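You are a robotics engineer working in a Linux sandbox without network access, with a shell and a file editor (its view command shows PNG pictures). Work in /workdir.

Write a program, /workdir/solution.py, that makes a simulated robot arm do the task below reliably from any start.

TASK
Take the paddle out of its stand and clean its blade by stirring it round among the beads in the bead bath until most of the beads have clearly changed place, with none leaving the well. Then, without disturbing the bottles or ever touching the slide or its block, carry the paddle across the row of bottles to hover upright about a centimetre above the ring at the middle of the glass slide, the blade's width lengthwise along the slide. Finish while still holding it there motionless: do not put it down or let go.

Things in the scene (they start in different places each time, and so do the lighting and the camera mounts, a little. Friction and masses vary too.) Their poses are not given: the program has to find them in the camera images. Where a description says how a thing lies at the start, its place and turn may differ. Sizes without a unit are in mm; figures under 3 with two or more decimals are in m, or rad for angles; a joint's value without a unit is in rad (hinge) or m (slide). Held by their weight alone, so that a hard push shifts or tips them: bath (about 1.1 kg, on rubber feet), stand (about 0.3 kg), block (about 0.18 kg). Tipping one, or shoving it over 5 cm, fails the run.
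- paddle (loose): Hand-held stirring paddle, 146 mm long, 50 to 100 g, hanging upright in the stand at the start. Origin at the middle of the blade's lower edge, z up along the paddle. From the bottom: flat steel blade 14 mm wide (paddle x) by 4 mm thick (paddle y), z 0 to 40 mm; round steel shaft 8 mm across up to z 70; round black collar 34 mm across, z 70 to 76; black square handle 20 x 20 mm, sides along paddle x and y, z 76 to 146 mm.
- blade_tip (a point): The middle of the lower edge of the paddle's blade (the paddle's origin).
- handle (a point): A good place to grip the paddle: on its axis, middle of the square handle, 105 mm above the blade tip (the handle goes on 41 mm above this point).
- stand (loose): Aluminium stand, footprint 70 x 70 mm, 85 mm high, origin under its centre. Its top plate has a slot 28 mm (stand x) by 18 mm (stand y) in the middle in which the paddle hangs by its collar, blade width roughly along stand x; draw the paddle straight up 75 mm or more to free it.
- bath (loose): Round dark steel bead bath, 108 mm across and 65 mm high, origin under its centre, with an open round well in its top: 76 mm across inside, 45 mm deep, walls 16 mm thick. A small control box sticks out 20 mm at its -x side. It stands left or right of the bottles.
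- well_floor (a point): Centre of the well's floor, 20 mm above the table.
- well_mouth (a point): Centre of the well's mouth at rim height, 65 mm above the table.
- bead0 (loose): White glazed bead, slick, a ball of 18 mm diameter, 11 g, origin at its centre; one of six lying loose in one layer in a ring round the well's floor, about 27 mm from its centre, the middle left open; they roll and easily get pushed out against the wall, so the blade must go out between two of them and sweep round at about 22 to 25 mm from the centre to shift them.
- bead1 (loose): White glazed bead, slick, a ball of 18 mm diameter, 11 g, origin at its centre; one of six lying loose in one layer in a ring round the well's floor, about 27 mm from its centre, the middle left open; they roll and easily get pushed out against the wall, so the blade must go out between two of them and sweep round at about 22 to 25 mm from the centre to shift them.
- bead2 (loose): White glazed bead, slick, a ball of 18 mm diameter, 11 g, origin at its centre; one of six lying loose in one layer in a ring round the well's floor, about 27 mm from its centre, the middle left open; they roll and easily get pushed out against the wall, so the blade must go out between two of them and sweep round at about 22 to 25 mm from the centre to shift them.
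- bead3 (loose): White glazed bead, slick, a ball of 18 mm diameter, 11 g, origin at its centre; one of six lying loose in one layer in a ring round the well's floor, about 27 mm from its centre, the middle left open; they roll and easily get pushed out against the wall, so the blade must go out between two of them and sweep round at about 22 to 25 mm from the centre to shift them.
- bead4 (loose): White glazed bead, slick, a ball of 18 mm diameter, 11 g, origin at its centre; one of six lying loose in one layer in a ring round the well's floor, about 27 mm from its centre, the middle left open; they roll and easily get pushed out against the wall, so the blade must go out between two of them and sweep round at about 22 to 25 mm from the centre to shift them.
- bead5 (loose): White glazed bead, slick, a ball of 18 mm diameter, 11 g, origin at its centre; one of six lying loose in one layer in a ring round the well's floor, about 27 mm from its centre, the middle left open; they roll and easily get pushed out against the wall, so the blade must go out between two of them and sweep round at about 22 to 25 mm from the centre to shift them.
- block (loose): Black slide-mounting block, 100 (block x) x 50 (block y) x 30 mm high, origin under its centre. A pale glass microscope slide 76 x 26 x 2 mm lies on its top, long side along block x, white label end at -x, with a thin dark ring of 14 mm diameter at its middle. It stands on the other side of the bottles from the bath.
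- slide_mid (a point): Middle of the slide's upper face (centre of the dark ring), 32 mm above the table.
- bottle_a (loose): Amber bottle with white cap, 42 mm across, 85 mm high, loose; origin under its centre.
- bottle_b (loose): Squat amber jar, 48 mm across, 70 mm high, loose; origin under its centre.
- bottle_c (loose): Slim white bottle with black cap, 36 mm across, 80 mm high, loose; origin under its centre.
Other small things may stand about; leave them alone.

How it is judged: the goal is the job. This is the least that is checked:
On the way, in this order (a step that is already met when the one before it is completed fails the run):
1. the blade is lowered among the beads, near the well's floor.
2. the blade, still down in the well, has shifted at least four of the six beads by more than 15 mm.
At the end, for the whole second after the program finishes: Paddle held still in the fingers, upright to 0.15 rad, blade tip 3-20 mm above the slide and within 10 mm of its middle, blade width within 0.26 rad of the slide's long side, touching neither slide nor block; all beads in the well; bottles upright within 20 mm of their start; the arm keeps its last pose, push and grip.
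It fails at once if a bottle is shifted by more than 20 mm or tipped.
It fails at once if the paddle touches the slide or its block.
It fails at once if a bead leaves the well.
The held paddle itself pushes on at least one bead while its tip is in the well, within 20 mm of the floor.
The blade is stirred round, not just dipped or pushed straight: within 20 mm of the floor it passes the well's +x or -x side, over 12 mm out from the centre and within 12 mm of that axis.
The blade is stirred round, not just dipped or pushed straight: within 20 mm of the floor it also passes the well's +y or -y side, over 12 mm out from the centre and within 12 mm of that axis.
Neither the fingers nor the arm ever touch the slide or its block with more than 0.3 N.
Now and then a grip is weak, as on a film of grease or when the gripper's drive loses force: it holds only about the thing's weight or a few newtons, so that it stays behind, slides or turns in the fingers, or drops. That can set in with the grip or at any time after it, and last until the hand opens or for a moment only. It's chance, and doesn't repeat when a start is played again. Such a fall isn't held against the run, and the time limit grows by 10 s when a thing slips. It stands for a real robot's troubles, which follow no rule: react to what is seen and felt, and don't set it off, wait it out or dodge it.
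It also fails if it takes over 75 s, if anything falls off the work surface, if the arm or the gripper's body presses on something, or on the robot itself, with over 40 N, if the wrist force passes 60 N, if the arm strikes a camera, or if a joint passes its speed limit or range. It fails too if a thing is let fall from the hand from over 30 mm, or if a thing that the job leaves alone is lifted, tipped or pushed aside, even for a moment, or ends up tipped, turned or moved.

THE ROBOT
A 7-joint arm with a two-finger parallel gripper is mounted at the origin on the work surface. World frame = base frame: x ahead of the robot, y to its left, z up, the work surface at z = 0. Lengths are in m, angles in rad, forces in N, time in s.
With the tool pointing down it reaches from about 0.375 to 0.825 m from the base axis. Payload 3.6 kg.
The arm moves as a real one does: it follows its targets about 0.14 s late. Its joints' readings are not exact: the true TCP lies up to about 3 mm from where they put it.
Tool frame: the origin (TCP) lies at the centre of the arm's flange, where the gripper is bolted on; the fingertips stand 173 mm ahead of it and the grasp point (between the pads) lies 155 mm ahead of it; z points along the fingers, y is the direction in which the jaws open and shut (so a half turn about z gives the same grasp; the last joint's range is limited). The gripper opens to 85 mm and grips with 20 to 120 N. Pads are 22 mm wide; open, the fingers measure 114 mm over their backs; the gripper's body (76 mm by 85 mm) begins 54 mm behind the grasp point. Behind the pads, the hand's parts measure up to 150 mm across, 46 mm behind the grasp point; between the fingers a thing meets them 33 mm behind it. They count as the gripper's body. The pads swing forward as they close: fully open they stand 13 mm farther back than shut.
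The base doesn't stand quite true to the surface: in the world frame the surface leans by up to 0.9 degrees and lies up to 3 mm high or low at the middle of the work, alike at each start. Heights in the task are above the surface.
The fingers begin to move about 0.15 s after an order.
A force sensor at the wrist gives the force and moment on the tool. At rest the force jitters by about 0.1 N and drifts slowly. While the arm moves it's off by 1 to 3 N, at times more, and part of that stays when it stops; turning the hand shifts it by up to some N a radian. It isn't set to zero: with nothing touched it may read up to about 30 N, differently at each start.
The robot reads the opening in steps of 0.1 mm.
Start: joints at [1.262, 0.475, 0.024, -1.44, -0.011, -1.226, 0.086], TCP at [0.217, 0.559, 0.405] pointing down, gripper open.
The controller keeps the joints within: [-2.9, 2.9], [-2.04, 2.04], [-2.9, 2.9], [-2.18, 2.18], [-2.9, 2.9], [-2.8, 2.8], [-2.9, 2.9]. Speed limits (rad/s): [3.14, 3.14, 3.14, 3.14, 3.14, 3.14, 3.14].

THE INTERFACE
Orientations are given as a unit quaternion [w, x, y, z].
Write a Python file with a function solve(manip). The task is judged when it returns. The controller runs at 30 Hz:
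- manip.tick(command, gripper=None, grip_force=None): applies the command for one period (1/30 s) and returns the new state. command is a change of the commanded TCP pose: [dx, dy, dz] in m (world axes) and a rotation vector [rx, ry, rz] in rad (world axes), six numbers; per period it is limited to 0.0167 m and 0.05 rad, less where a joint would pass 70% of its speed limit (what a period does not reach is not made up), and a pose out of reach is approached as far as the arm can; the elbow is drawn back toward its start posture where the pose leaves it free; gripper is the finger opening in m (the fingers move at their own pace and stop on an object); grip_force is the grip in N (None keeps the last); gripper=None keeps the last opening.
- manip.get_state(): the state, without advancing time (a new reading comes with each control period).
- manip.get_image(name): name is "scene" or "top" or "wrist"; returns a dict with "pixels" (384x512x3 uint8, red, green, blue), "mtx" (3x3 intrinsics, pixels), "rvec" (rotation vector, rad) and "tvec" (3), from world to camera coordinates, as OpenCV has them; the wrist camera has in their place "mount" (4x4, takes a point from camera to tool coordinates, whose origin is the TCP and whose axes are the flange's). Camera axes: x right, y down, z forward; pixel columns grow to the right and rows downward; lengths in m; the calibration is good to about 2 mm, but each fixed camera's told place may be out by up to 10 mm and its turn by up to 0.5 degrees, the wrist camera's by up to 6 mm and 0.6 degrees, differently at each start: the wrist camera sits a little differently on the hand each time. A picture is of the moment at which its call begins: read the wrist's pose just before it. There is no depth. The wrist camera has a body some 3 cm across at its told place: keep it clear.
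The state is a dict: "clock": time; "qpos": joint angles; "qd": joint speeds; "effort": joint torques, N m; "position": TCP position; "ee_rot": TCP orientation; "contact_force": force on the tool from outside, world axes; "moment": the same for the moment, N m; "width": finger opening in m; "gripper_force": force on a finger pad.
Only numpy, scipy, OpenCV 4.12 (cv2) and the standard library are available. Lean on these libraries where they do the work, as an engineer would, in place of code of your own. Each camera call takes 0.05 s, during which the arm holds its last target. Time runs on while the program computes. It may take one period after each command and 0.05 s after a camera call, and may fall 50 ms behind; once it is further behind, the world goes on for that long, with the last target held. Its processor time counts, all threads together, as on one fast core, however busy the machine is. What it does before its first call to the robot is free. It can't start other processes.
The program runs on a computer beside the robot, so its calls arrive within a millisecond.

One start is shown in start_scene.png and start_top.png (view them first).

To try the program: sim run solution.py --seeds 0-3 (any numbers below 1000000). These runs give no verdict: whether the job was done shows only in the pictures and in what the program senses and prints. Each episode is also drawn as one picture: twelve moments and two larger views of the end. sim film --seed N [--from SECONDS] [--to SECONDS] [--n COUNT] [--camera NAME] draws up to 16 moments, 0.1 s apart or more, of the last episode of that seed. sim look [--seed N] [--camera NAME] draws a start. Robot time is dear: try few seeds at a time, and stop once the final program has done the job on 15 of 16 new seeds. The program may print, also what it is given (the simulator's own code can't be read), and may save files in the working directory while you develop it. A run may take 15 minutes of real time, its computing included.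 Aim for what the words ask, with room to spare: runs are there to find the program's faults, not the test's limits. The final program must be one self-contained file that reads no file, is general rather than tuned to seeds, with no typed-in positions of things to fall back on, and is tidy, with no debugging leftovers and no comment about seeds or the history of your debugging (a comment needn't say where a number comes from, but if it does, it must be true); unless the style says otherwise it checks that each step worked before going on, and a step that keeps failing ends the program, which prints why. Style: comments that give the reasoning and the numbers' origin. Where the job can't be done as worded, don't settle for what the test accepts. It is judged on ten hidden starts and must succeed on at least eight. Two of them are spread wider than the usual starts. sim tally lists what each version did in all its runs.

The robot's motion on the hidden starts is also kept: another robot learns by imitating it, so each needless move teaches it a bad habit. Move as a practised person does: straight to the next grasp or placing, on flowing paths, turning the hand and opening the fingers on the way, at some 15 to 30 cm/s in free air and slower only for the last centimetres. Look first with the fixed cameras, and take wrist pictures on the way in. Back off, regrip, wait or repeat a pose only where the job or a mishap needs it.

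View /workdir/start_scene.png

View /workdir/start_top.png

```bash
cd /workdir; ls -la; sim --help; sim run --help; sim look --help; sim film --help; nproc; python3 -c "import cv2,scipy;print(cv2.__version__,scipy.__version__)"; python3 -c "import matplotlib"
```

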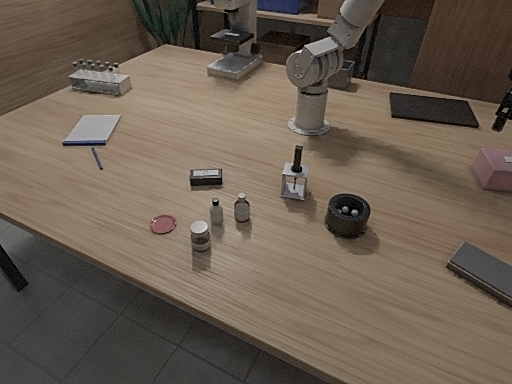

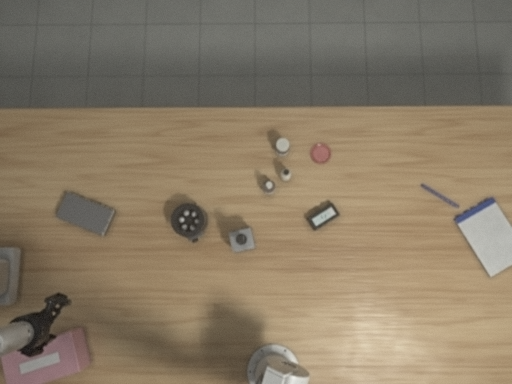

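```text
total 524
drwxr-xr-x  3 agent agent   4096 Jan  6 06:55 .
drwxr-xr-x 23 root  root    4096 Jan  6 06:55 ..
drwxr-xr-x  2 agent agent   4096 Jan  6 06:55 pics
-rw-r--r--  1 agent agent 286403 Jan  1  1970 start_scene.png
-rw-r--r--  1 agent agent 236562 Jan  1  1970 start_top.png
usage: sim [-h] {run,look,film,tally} ...

positional arguments:
  {run,look,film,tally}

options:
  -h, --help            show this help message and exit
usage: sim run [-h] [--seeds SEEDS] [--film] program

positional arguments:
  program

options:
  -h, --help     show this help message and exit
  --seeds SEEDS
  --film
usage: sim look [-h] [--seed SEED] [--camera CAMERA]

options:
  -h, --help       show this help message and exit
  --seed SEED
  --camera CAMERA
usage: sim film [-h] [--seed SEED] [--from START] [--to STOP] [--n N]
                [--camera CAMERA]

options:
  -h, --help       show this help message and exit
  --seed SEED
  --from START
  --to STOP
  --n N
  --camera CAMERA
4
4.12.0 1.16.1
Traceback (most recent call last):
  File "<string>", line 1, in <module>
    import matplotlib
ModuleNotFoundError: No module named 'matplotlib'
```

```bash
cd /workdir; mkdir -p data; cat > probe.py <<'E'
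import numpy as np, pickle, time, os
def solve(manip):
    s=manip.get_state(); print(s)
    d={n:manip.get_image(n) for n in ("scene","top","wrist")}
    for n in d: print(n,{k:v for k,v in d[n].items() if k!='pixels'})
    d['state']=s
    pickle.dump(d,open('data/p_%d.pkl'%int(time.time()*1000),'wb'))
    print(os.getcwd())
E
sim run probe.py --seeds 0; for s in 1 2 3; do sim look --seed $s --camera top; done; sim look --seed 1 --camera wrist; ls pics data
```

```text
seed 0: ran (1.45 s)
  peaks (forces smoothed over 0.04 s; joint_speed as a share of its limit): {'wrist_N': 0.07, 'joint_speed': 0.0}
  printed:
    {'clock': 0.0, 'qpos': array([ 1.25795253,  0.47555098,  0.026457  , -1.44381207, -0.00816509,
           -1.22447728,  0.08432945]), 'qd': array([-0.0006243 , -0.00092093, -0.00108738,  0.00047949,  0.00020821,
            0.00101115,  0.00038208]), 'effort': array([ 1.97688559e-01, -4.83781540e+01, -2.37700348e+00,  1.36838443e+01,
           -1.21127393e+00,  1.30799997e-02,  2.16300460e-02]), 'position': array([0.21711034, 0.55864106, 0.40301605]), 'ee_rot': array([-0.00106145,  0.82523531,  0.56478375, -0.00220889]), 'contact_force': array([  6.08706841,  11.7998448 , -19.77115032]), 'moment': array([ 0.2841031 , -0.36286817, -0.13025304]), 'gripper_force': 0.0, 'width': 0.085455}
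    scene {'mtx': array([[337.97103227,   0.        , 251.77821448],
           [  0.        , 337.97103227, 190.34654163],
           [  0.        ,   0.        ,   1.        ]]), 'rvec': array([ 1.28774403,  2.1571962 , -0.98970093]), 'tvec': array([ 0.25210065, -0.25463573,  1.32988647])}
    top {'mtx': array([[373.80969395,   0.        , 260.58173451],
           [  0.        , 373.80969395, 189.14580589],
           [  0.        ,   0.        ,   1.        ]]), 'rvec': array([ 2.15086727, -2.13356235,  0.16041995]), 'tvec': array([0.01161753, 0.57784364, 1.1630834 ])}
    wrist {'mtx': array([[287.25229018,   0.        , 251.84386439],
           [  0.        , 287.25229018, 190.57573054],
           [  0.        ,   0.        ,   1.        ]]), 'mount': array([[-1.18291597e-03, -9.63264794e-01, -2.68550811e-01,
             6.81058780e-02],
           [ 9.99999208e-01, -1.25498784e-03,  9.67063367e-05,
            -6.36697071e-03],
           [-4.30181812e-04, -2.68550484e-01,  9.63265515e-01,
             3.08646803e-02],
           [ 0.00000000e+00,  0.00000000e+00,  0.00000000e+00,
             1.00000000e+00]])}
    /workdir
1 run
picture: /workdir/pics/look_1.png
picture: /workdir/pics/look_2.png
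picture: /workdir/pics/look_3.png
picture: /workdir/pics/look_4.png
data:
p_1799218533162.pkl

pics:
look_1.png
look_2.png
look_3.png
look_4.png
```

```bash
cd /workdir; python3 -c "
import cv2,numpy as np
a=[cv2.imread(f'pics/look_{i}.png') for i in (1,2,3,4)]
print([x.shape for x in a])
cv2.imwrite('v.png',np.vstack([np.hstack(a[:2]),np.hstack(a[2:])]))"
```

View /workdir/v.png

```text
[(384, 512, 3), (384, 512, 3), (384, 512, 3), (384, 512, 3)]
```

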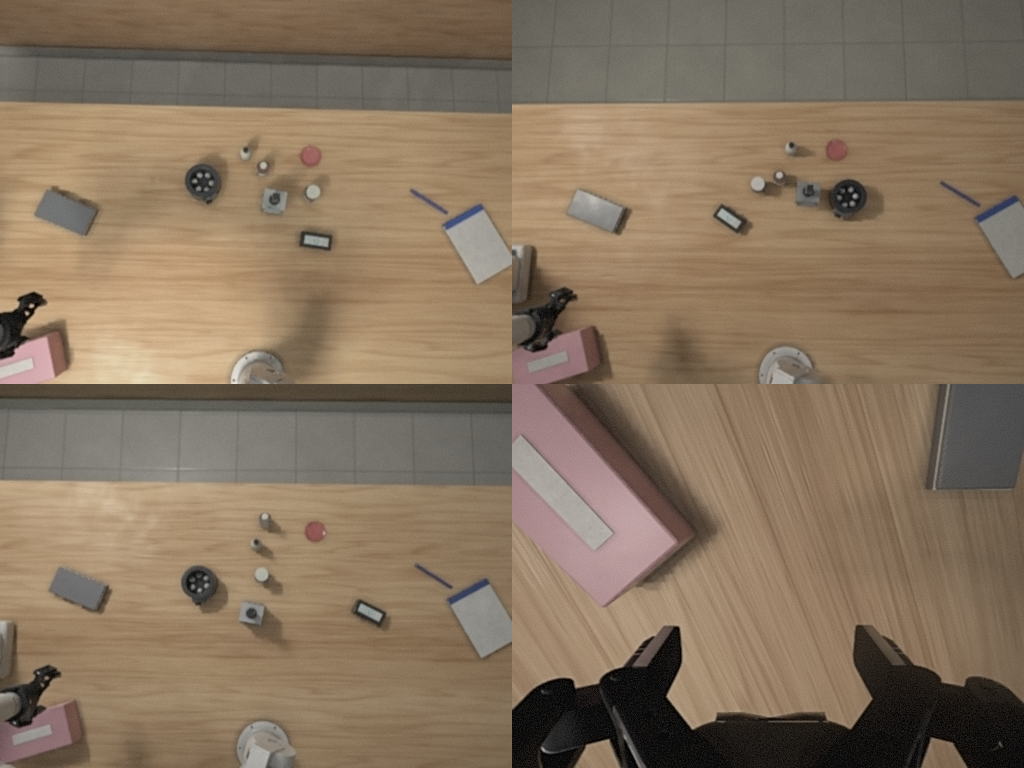

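```bash
cd /workdir; cat > probe.py <<'E'
import numpy as np, pickle, time, os
def solve(manip):
    s=manip.get_state()
    d={n:manip.get_image(n) for n in ("scene","top","wrist")}
    d['state']=s
    f='data/p_%d.pkl'%int(time.time()*1000)
    pickle.dump(d,open(f,'wb')); print(f)
E
sim run probe.py --seeds 1-15 | tee log.txt | grep -E "seed|data"; python3 - <<'E'
import re,os,glob
t=open('/workdir/log.txt').read()
for s,f in re.findall(r'seed (\d+):.*?(data/p_\d+.pkl)',t,re.S): os.rename('/workdir/'+f,'/workdir/data/start_%s.pkl'%s)
os.rename(glob.glob('/workdir/data/p_*')[0],'/workdir/data/start_0.pkl')
import pickle,cv2,numpy as np
for cam,box in (('top',(150,110,400,290)),('scene',(130,120,400,290))):
  ims=[]
  for s in range(16):
    d=pickle.load(open(f'/workdir/data/start_{s}.pkl','rb'))
    ims.append(cv2.resize(d[cam]['pixels'][box[1]:box[3],box[0]:box[2],::-1],None,fx=1.9,fy=1.9,interpolation=cv2.INTER_CUBIC))
  cv2.imwrite(f'/workdir/v_{cam}.png',np.vstack([np.hstack(ims[i*4:i*4+4]) for i in range(4)]))
E
```

View /workdir/v_top.png

View /workdir/v_scene.png

```text
seed 1: ran (1.45 s)
    data/p_1799218569178.pkl
seed 2: ran (1.45 s)
    data/p_1799218569098.pkl
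seed 3: ran (1.45 s)
    data/p_1799218569100.pkl
seed 4: ran (1.45 s)
    data/p_1799218569654.pkl
seed 5: ran (1.45 s)
    data/p_1799218573036.pkl
seed 6: ran (1.45 s)
    data/p_1799218572852.pkl
seed 7: ran (1.45 s)
    data/p_1799218572665.pkl
seed 8: ran (1.45 s)
    data/p_1799218573642.pkl
seed 9: ran (1.45 s)
    data/p_1799218576312.pkl
seed 10: ran (1.45 s)
    data/p_1799218576820.pkl
seed 11: ran (1.45 s)
    data/p_1799218576671.pkl
seed 12: ran (1.45 s)
    data/p_1799218577655.pkl
seed 13: ran (1.45 s)
    data/p_1799218580030.pkl
seed 14: ran (1.45 s)
    data/p_1799218580220.pkl
seed 15: ran (1.45 s)
    data/p_1799218580380.pkl
```

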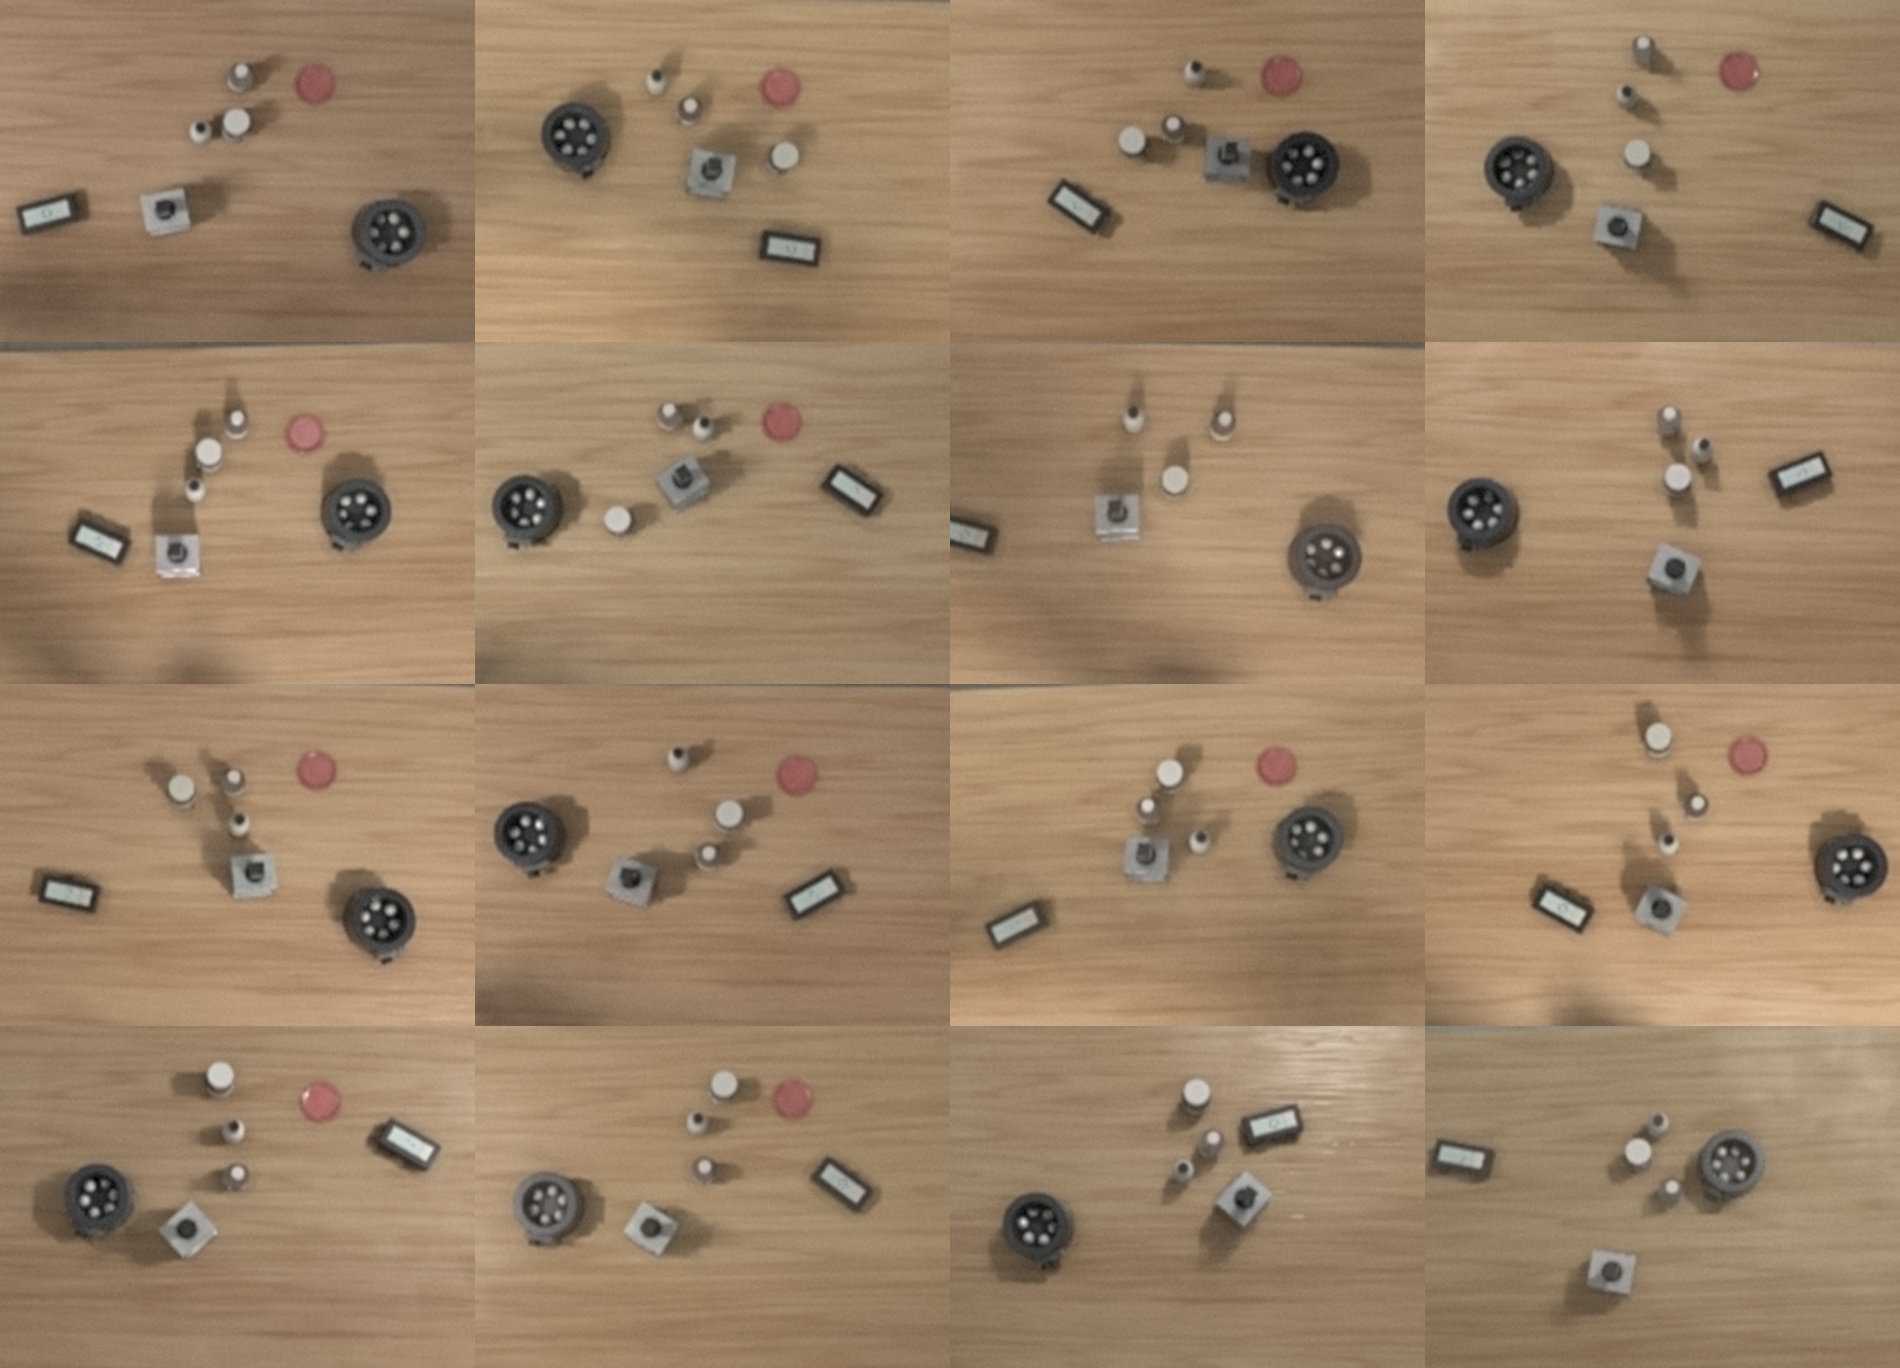

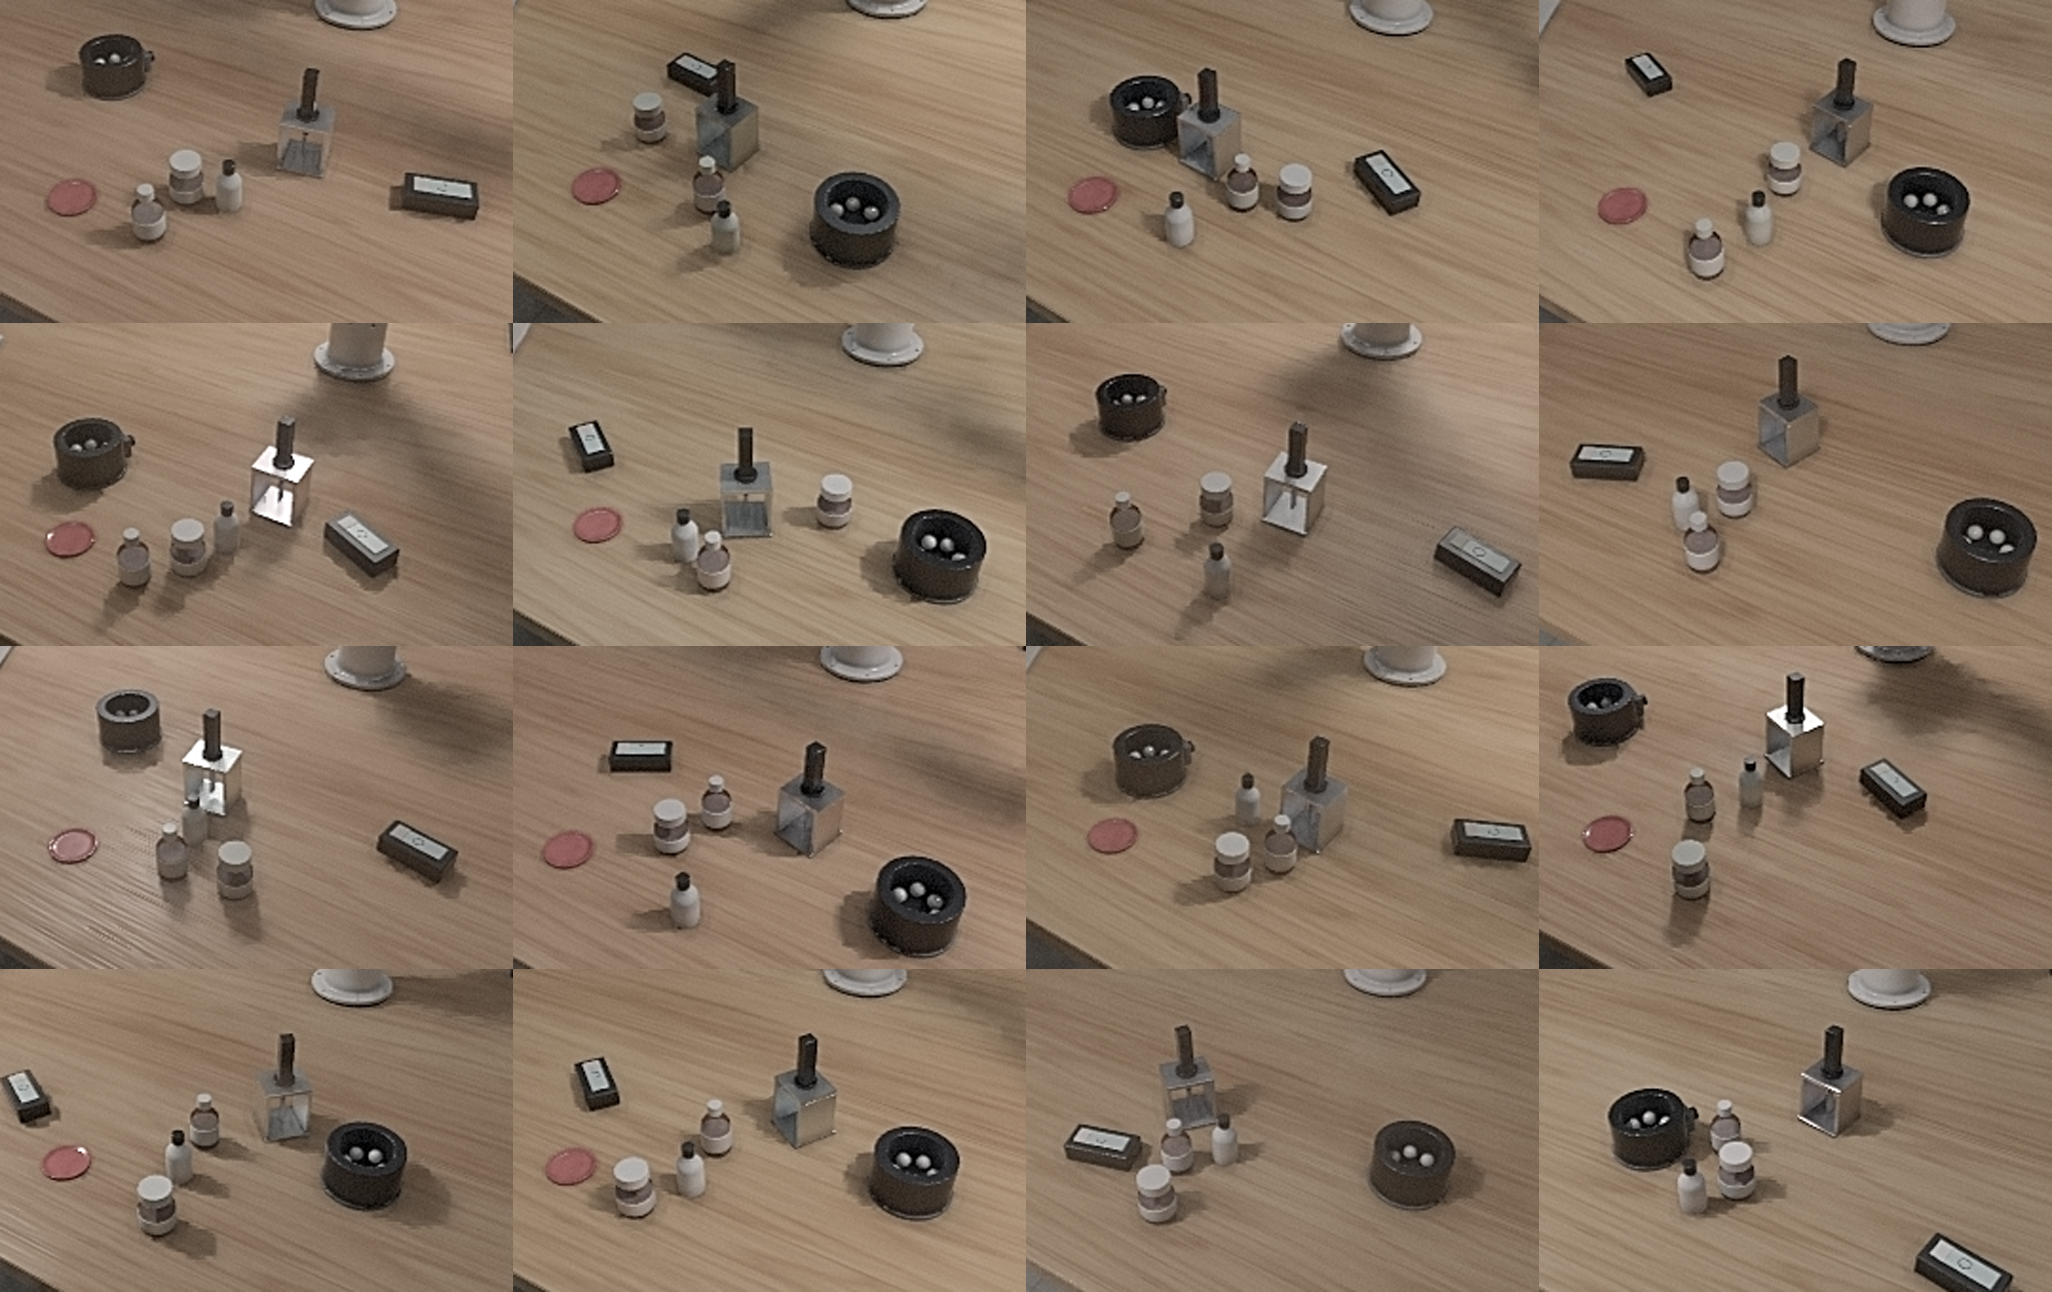

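```bash
cd /workdir; cat > base.py <<'E'
import numpy as np, cv2
from scipy.spatial.transform import Rotation
cv2.setNumThreads(1)

def rz(a):
    c,s=np.cos(a),np.sin(a); return np.array([[c,-s,0],[s,c,0],[0,0,1.]])
def tool_pose(state):
    T=np.eye(4); T[:3,:3]=Rotation.from_quat(state['ee_rot'],scalar_first=True).as_matrix(); T[:3,3]=state['position']; return T
class View:
    def __init__(s,image,tool=None,mount=None):
        s.rgb=image['pixels']; s.K=image['mtx']; s.tool=tool
        if tool is None:
            s.R=cv2.Rodrigues(np.asarray(image['rvec'],float))[0]; s.t=np.asarray(image['tvec'],float)
        else:
            T=np.linalg.inv(tool@(image['mount'] if mount is None else mount)); s.R,s.t=T[:3,:3],T[:3,3]
        s.eye=-s.R.T@s.t
    def project(s,P):
        q=(np.asarray(P)@s.R.T+s.t)@s.K.T; return q[...,:2]/q[...,2:]
    def plan(s,corner,shape,z,cell):
        A=np.array([[cell,0,corner[0]],[0,cell,corner[1]],[0,0,z]])
        M=s.R@A; M[:,2]+=s.t
        return cv2.warpPerspective(s.rgb,s.K@M,shape,flags=cv2.INTER_LINEAR|cv2.WARP_INVERSE_MAP,borderMode=cv2.BORDER_REPLICATE)

def features(rgb):
    f=rgb.astype(np.float32)+8
    bright=np.log(f.sum(2)); warm=np.log(f[...,0]/f[...,2])
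    return np.dstack([np.clip(bright-np.median(bright[::4,::4]),-1.0,0.2),np.clip(warm/np.median(warm[::4,::4]),0.25,0.9)]).astype(np.float32)
def sketch(name,yaw,cell):
    half={'bath':.068,'stand':.056,'block':.062}[name]
    n=int(half/cell); g=np.arange(-n,n+1)*cell
    X,Y=np.meshgrid(g,g); u=abs(X*np.cos(yaw)+Y*np.sin(yaw)); v=abs(-X*np.sin(yaw)+Y*np.cos(yaw)); r=np.hypot(X,Y)
    t=np.zeros(X.shape+(2,),np.float32); t[...,1]=.9
    if name=='bath':
        t[r<.054]=(-.8,.25); t[(r>.018)&(r<.032)]=(-.4,.25)
    if name=='stand':
        t[(u<.035)&(v<.035)]=(-.1,.25); t[r<.017]=(-.9,.25)
    if name=='block':
        t[(u<.05)&(v<.025)]=(-.9,.25); t[(u<.038)&(v<.013)]=(.15,.25)
    return cv2.GaussianBlur(t,(0,0),.8)
TOP={'bath':.065,'stand':.085,'block':.031}
YAWS={'bath':[0],'stand':np.radians(np.arange(-45,45,15)),'block':np.radians(np.arange(0,180,12))}
def search(view,name,corner,shape,cell,yaws):
    f=features(view.plan(corner,shape,TOP[name],cell)); best=(-1,)
    for yaw in yaws:
        t=sketch(name,yaw,cell)
        m=cv2.matchTemplate(f,t,cv2.TM_CCOEFF_NORMED)
        _,s,_,p=cv2.minMaxLoc(m)
        if s>best[0]:
            m2=m.copy(); cv2.circle(m2,p,int(.05/cell),-1,-1)
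            best=(s,np.array(corner)+(np.array(p)+t.shape[0]//2)*cell,yaw,m2.max())
    return best
E
cat > t1.py <<'E'
from base import *
import pickle,time
for s in range(16):
    d=pickle.load(open(f'data/start_{s}.pkl','rb')); v=View(d['top']); t=time.time(); o=''
    for n in TOP:
        b=search(v,n,(.24,-.56),(160,280),.004,YAWS[n]); o+=f'{n} {b[0]:.2f}/{b[3]:.2f} {b[1].round(3)} {np.degrees(b[2]):.0f} | '
    print(s,o,round(time.time()-t,3))
print(v.eye,View(d['scene']).eye)
for s in range(16):
    d=pickle.load(open(f'data/start_{s}.pkl','rb')); print(d['wrist']['mount'][:3,3].round(4),Rotation.from_matrix(d['wrist']['mount'][:3,:3]).as_euler('xyz',degrees=True).round(2),d['wrist']['mtx'][[0,0,1],[0,2,2]].round(1),d['state']['position'].round(4),d['state']['width'])
E
python3 t1.py; python3 -c "
import cv2,numpy as np,pickle
a=[pickle.load(open(f'data/start_{i}.pkl','rb'))['wrist']['pixels'][200:,80:432,::-1] for i in range(6)]
a=[cv2.resize((255*(x/255.)**.6).astype('uint8'),None,fx=2.5,fy=2.5,interpolation=cv2.INTER_CUBIC) for x in a]
cv2.imwrite('v.png',np.vstack([np.hstack(a[i:i+2]) for i in (0,2,4)]))"
```

View /workdir/v.png

```text
0 bath 0.79/0.49 [ 0.44  -0.276] 0 | stand 0.79/0.47 [0.472 0.088] 15 | block 0.83/0.51 [0.472 0.292] 108 |  0.091
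1 bath 0.86/0.56 [0.592 0.192] 0 | stand 0.85/0.48 [ 0.536 -0.028] -15 | block 0.90/0.45 [ 0.416 -0.164] 84 |  0.087
2 bath 0.84/0.49 [ 0.544 -0.188] 0 | stand 0.80/0.48 [ 0.556 -0.064] 0 | block 0.85/0.48 [0.48  0.184] 60 |  0.087
3 bath 0.83/0.51 [0.516 0.204] 0 | stand 0.80/0.52 [0.424 0.036] -15 | block 0.86/0.45 [ 0.432 -0.348] 60 |  0.087
4 bath 0.83/0.51 [ 0.548 -0.232] 0 | stand 0.79/0.48 [0.484 0.064] 0 | block 0.85/0.48 [0.516 0.2  ] 60 |  0.087
5 bath 0.80/0.57 [0.544 0.272] 0 | stand 0.85/0.48 [0.584 0.008] 30 | block 0.84/0.48 [ 0.572 -0.284] 60 |  0.099
6 bath 0.81/0.51 [ 0.488 -0.264] 0 | stand 0.80/0.46 [0.544 0.076] 0 | block 0.84/0.47 [0.516 0.332] 72 |  0.089
7 bath 0.81/0.57 [0.536 0.288] 0 | stand 0.79/0.48 [ 0.452 -0.032] -15 | block 0.79/0.41 [ 0.624 -0.248] 108 |  0.09
8 bath 0.82/0.49 [ 0.436 -0.268] 0 | stand 0.77/0.45 [ 0.508 -0.056] 15 | block 0.84/0.44 [0.472 0.26 ] 84 |  0.089
9 bath 0.78/0.53 [0.592 0.292] 0 | stand 0.83/0.50 [0.516 0.12 ] -15 | block 0.89/0.46 [ 0.5   -0.188] 120 |  0.089
10 bath 0.83/0.52 [ 0.556 -0.2  ] 0 | stand 0.80/0.47 [0.536 0.068] -15 | block 0.84/0.45 [0.436 0.296] 108 |  0.087
11 bath 0.82/0.54 [ 0.488 -0.324] 0 | stand 0.82/0.46 [ 0.42  -0.004] -30 | block 0.85/0.48 [0.424 0.16 ] 60 |  0.088
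12 bath 0.80/0.54 [0.52 0.22] 0 | stand 0.78/0.47 [0.472 0.068] -45 | block 0.72/0.43 [ 0.624 -0.3  ] 60 |  0.087
13 bath 0.67/0.52 [0.524 0.26 ] 0 | stand 0.83/0.54 [0.484 0.092] -30 | block 0.87/0.42 [ 0.556 -0.236] 48 |  0.088
14 bath 0.82/0.51 [0.504 0.244] 0 | stand 0.76/0.47 [ 0.552 -0.092] -45 | block 0.74/0.45 [ 0.684 -0.148] 108 |  0.088
15 bath 0.72/0.48 [ 0.6  -0.14] 0 | stand 0.75/0.49 [0.432 0.06 ] -15 | block 0.80/0.40 [0.632 0.32 ] 72 |  0.089
[0.42453905 0.00178095 1.24587219] [1.14060016 0.3386659  0.63204728]
[ 0.0681 -0.0064  0.0309] [-1.558e+01  2.000e-02  9.007e+01] [287.3 251.8 190.6] [0.2171 0.5586 0.403 ] 0.085455
[ 0.0681 -0.0064  0.0309] [-1.558e+01  2.000e-02  9.007e+01] [287.3 251.8 190.6] [0.2171 0.5586 0.403 ] 0.085455
[ 0.0681 -0.0064  0.0309] [-1.558e+01  2.000e-02  9.007e+01] [287.3 251.8 190.6] [0.2171 0.5586 0.403 ] 0.085455
[ 0.0681 -0.0064  0.0309] [-1.558e+01  2.000e-02  9.007e+01] [287.3 251.8 190.6] [0.2171 0.5586 0.403 ] 0.085455
[ 0.0681 -0.0064  0.0309] [-1.558e+01  2.000e-02  9.007e+01] [287.3 251.8 190.6] [0.2171 0.5586 0.403 ] 0.085455
[ 0.0681 -0.0064  0.0309] [-1.558e+01  2.000e-02  9.007e+01] [287.3 251.8 190.6] [0.2171 0.5586 0.403 ] 0.085455
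[ 0.0681 -0.0064  0.0309] [-1.558e+01  2.000e-02  9.007e+01] [287.3 251.8 190.6] [0.2171 0.5586 0.403 ] 0.085455
[ 0.0681 -0.0064  0.0309] [-1.558e+01  2.000e-02  9.007e+01] [287.3 251.8 190.6] [0.2171 0.5586 0.403 ] 0.085455
[ 0.0681 -0.0064  0.0309] [-1.558e+01  2.000e-02  9.007e+01] [287.3 251.8 190.6] [0.2171 0.5586 0.403 ] 0.085455
[ 0.0681 -0.0064  0.0309] [-1.558e+01  2.000e-02  9.007e+01] [287.3 251.8 190.6] [0.2171 0.5586 0.403 ] 0.085455
[ 0.0681 -0.0064  0.0309] [-1.558e+01  2.000e-02  9.007e+01] [287.3 251.8 190.6] [0.2171 0.5586 0.403 ] 0.085455
[ 0.0681 -0.0064  0.0309] [-1.558e+01  2.000e-02  9.007e+01] [287.3 251.8 190.6] [0.2171 0.5586 0.403 ] 0.085455
[ 0.0681 -0.0064  0.0309] [-1.558e+01  2.000e-02  9.007e+01] [287.3 251.8 190.6] [0.2171 0.5586 0.403 ] 0.085455
[ 0.0681 -0.0064  0.0309] [-1.558e+01  2.000e-02  9.007e+01] [287.3 251.8 190.6] [0.2171 0.5586 0.403 ] 0.085455
[ 0.0681 -0.0064  0.0309] [-1.558e+01  2.000e-02  9.007e+01] [287.3 251.8 190.6] [0.2171 0.5586 0.403 ] 0.085455
[ 0.0681 -0.0064  0.0309] [-1.558e+01  2.000e-02  9.007e+01] [287.3 251.8 190.6] [0.2171 0.5586 0.403 ] 0.085455
```

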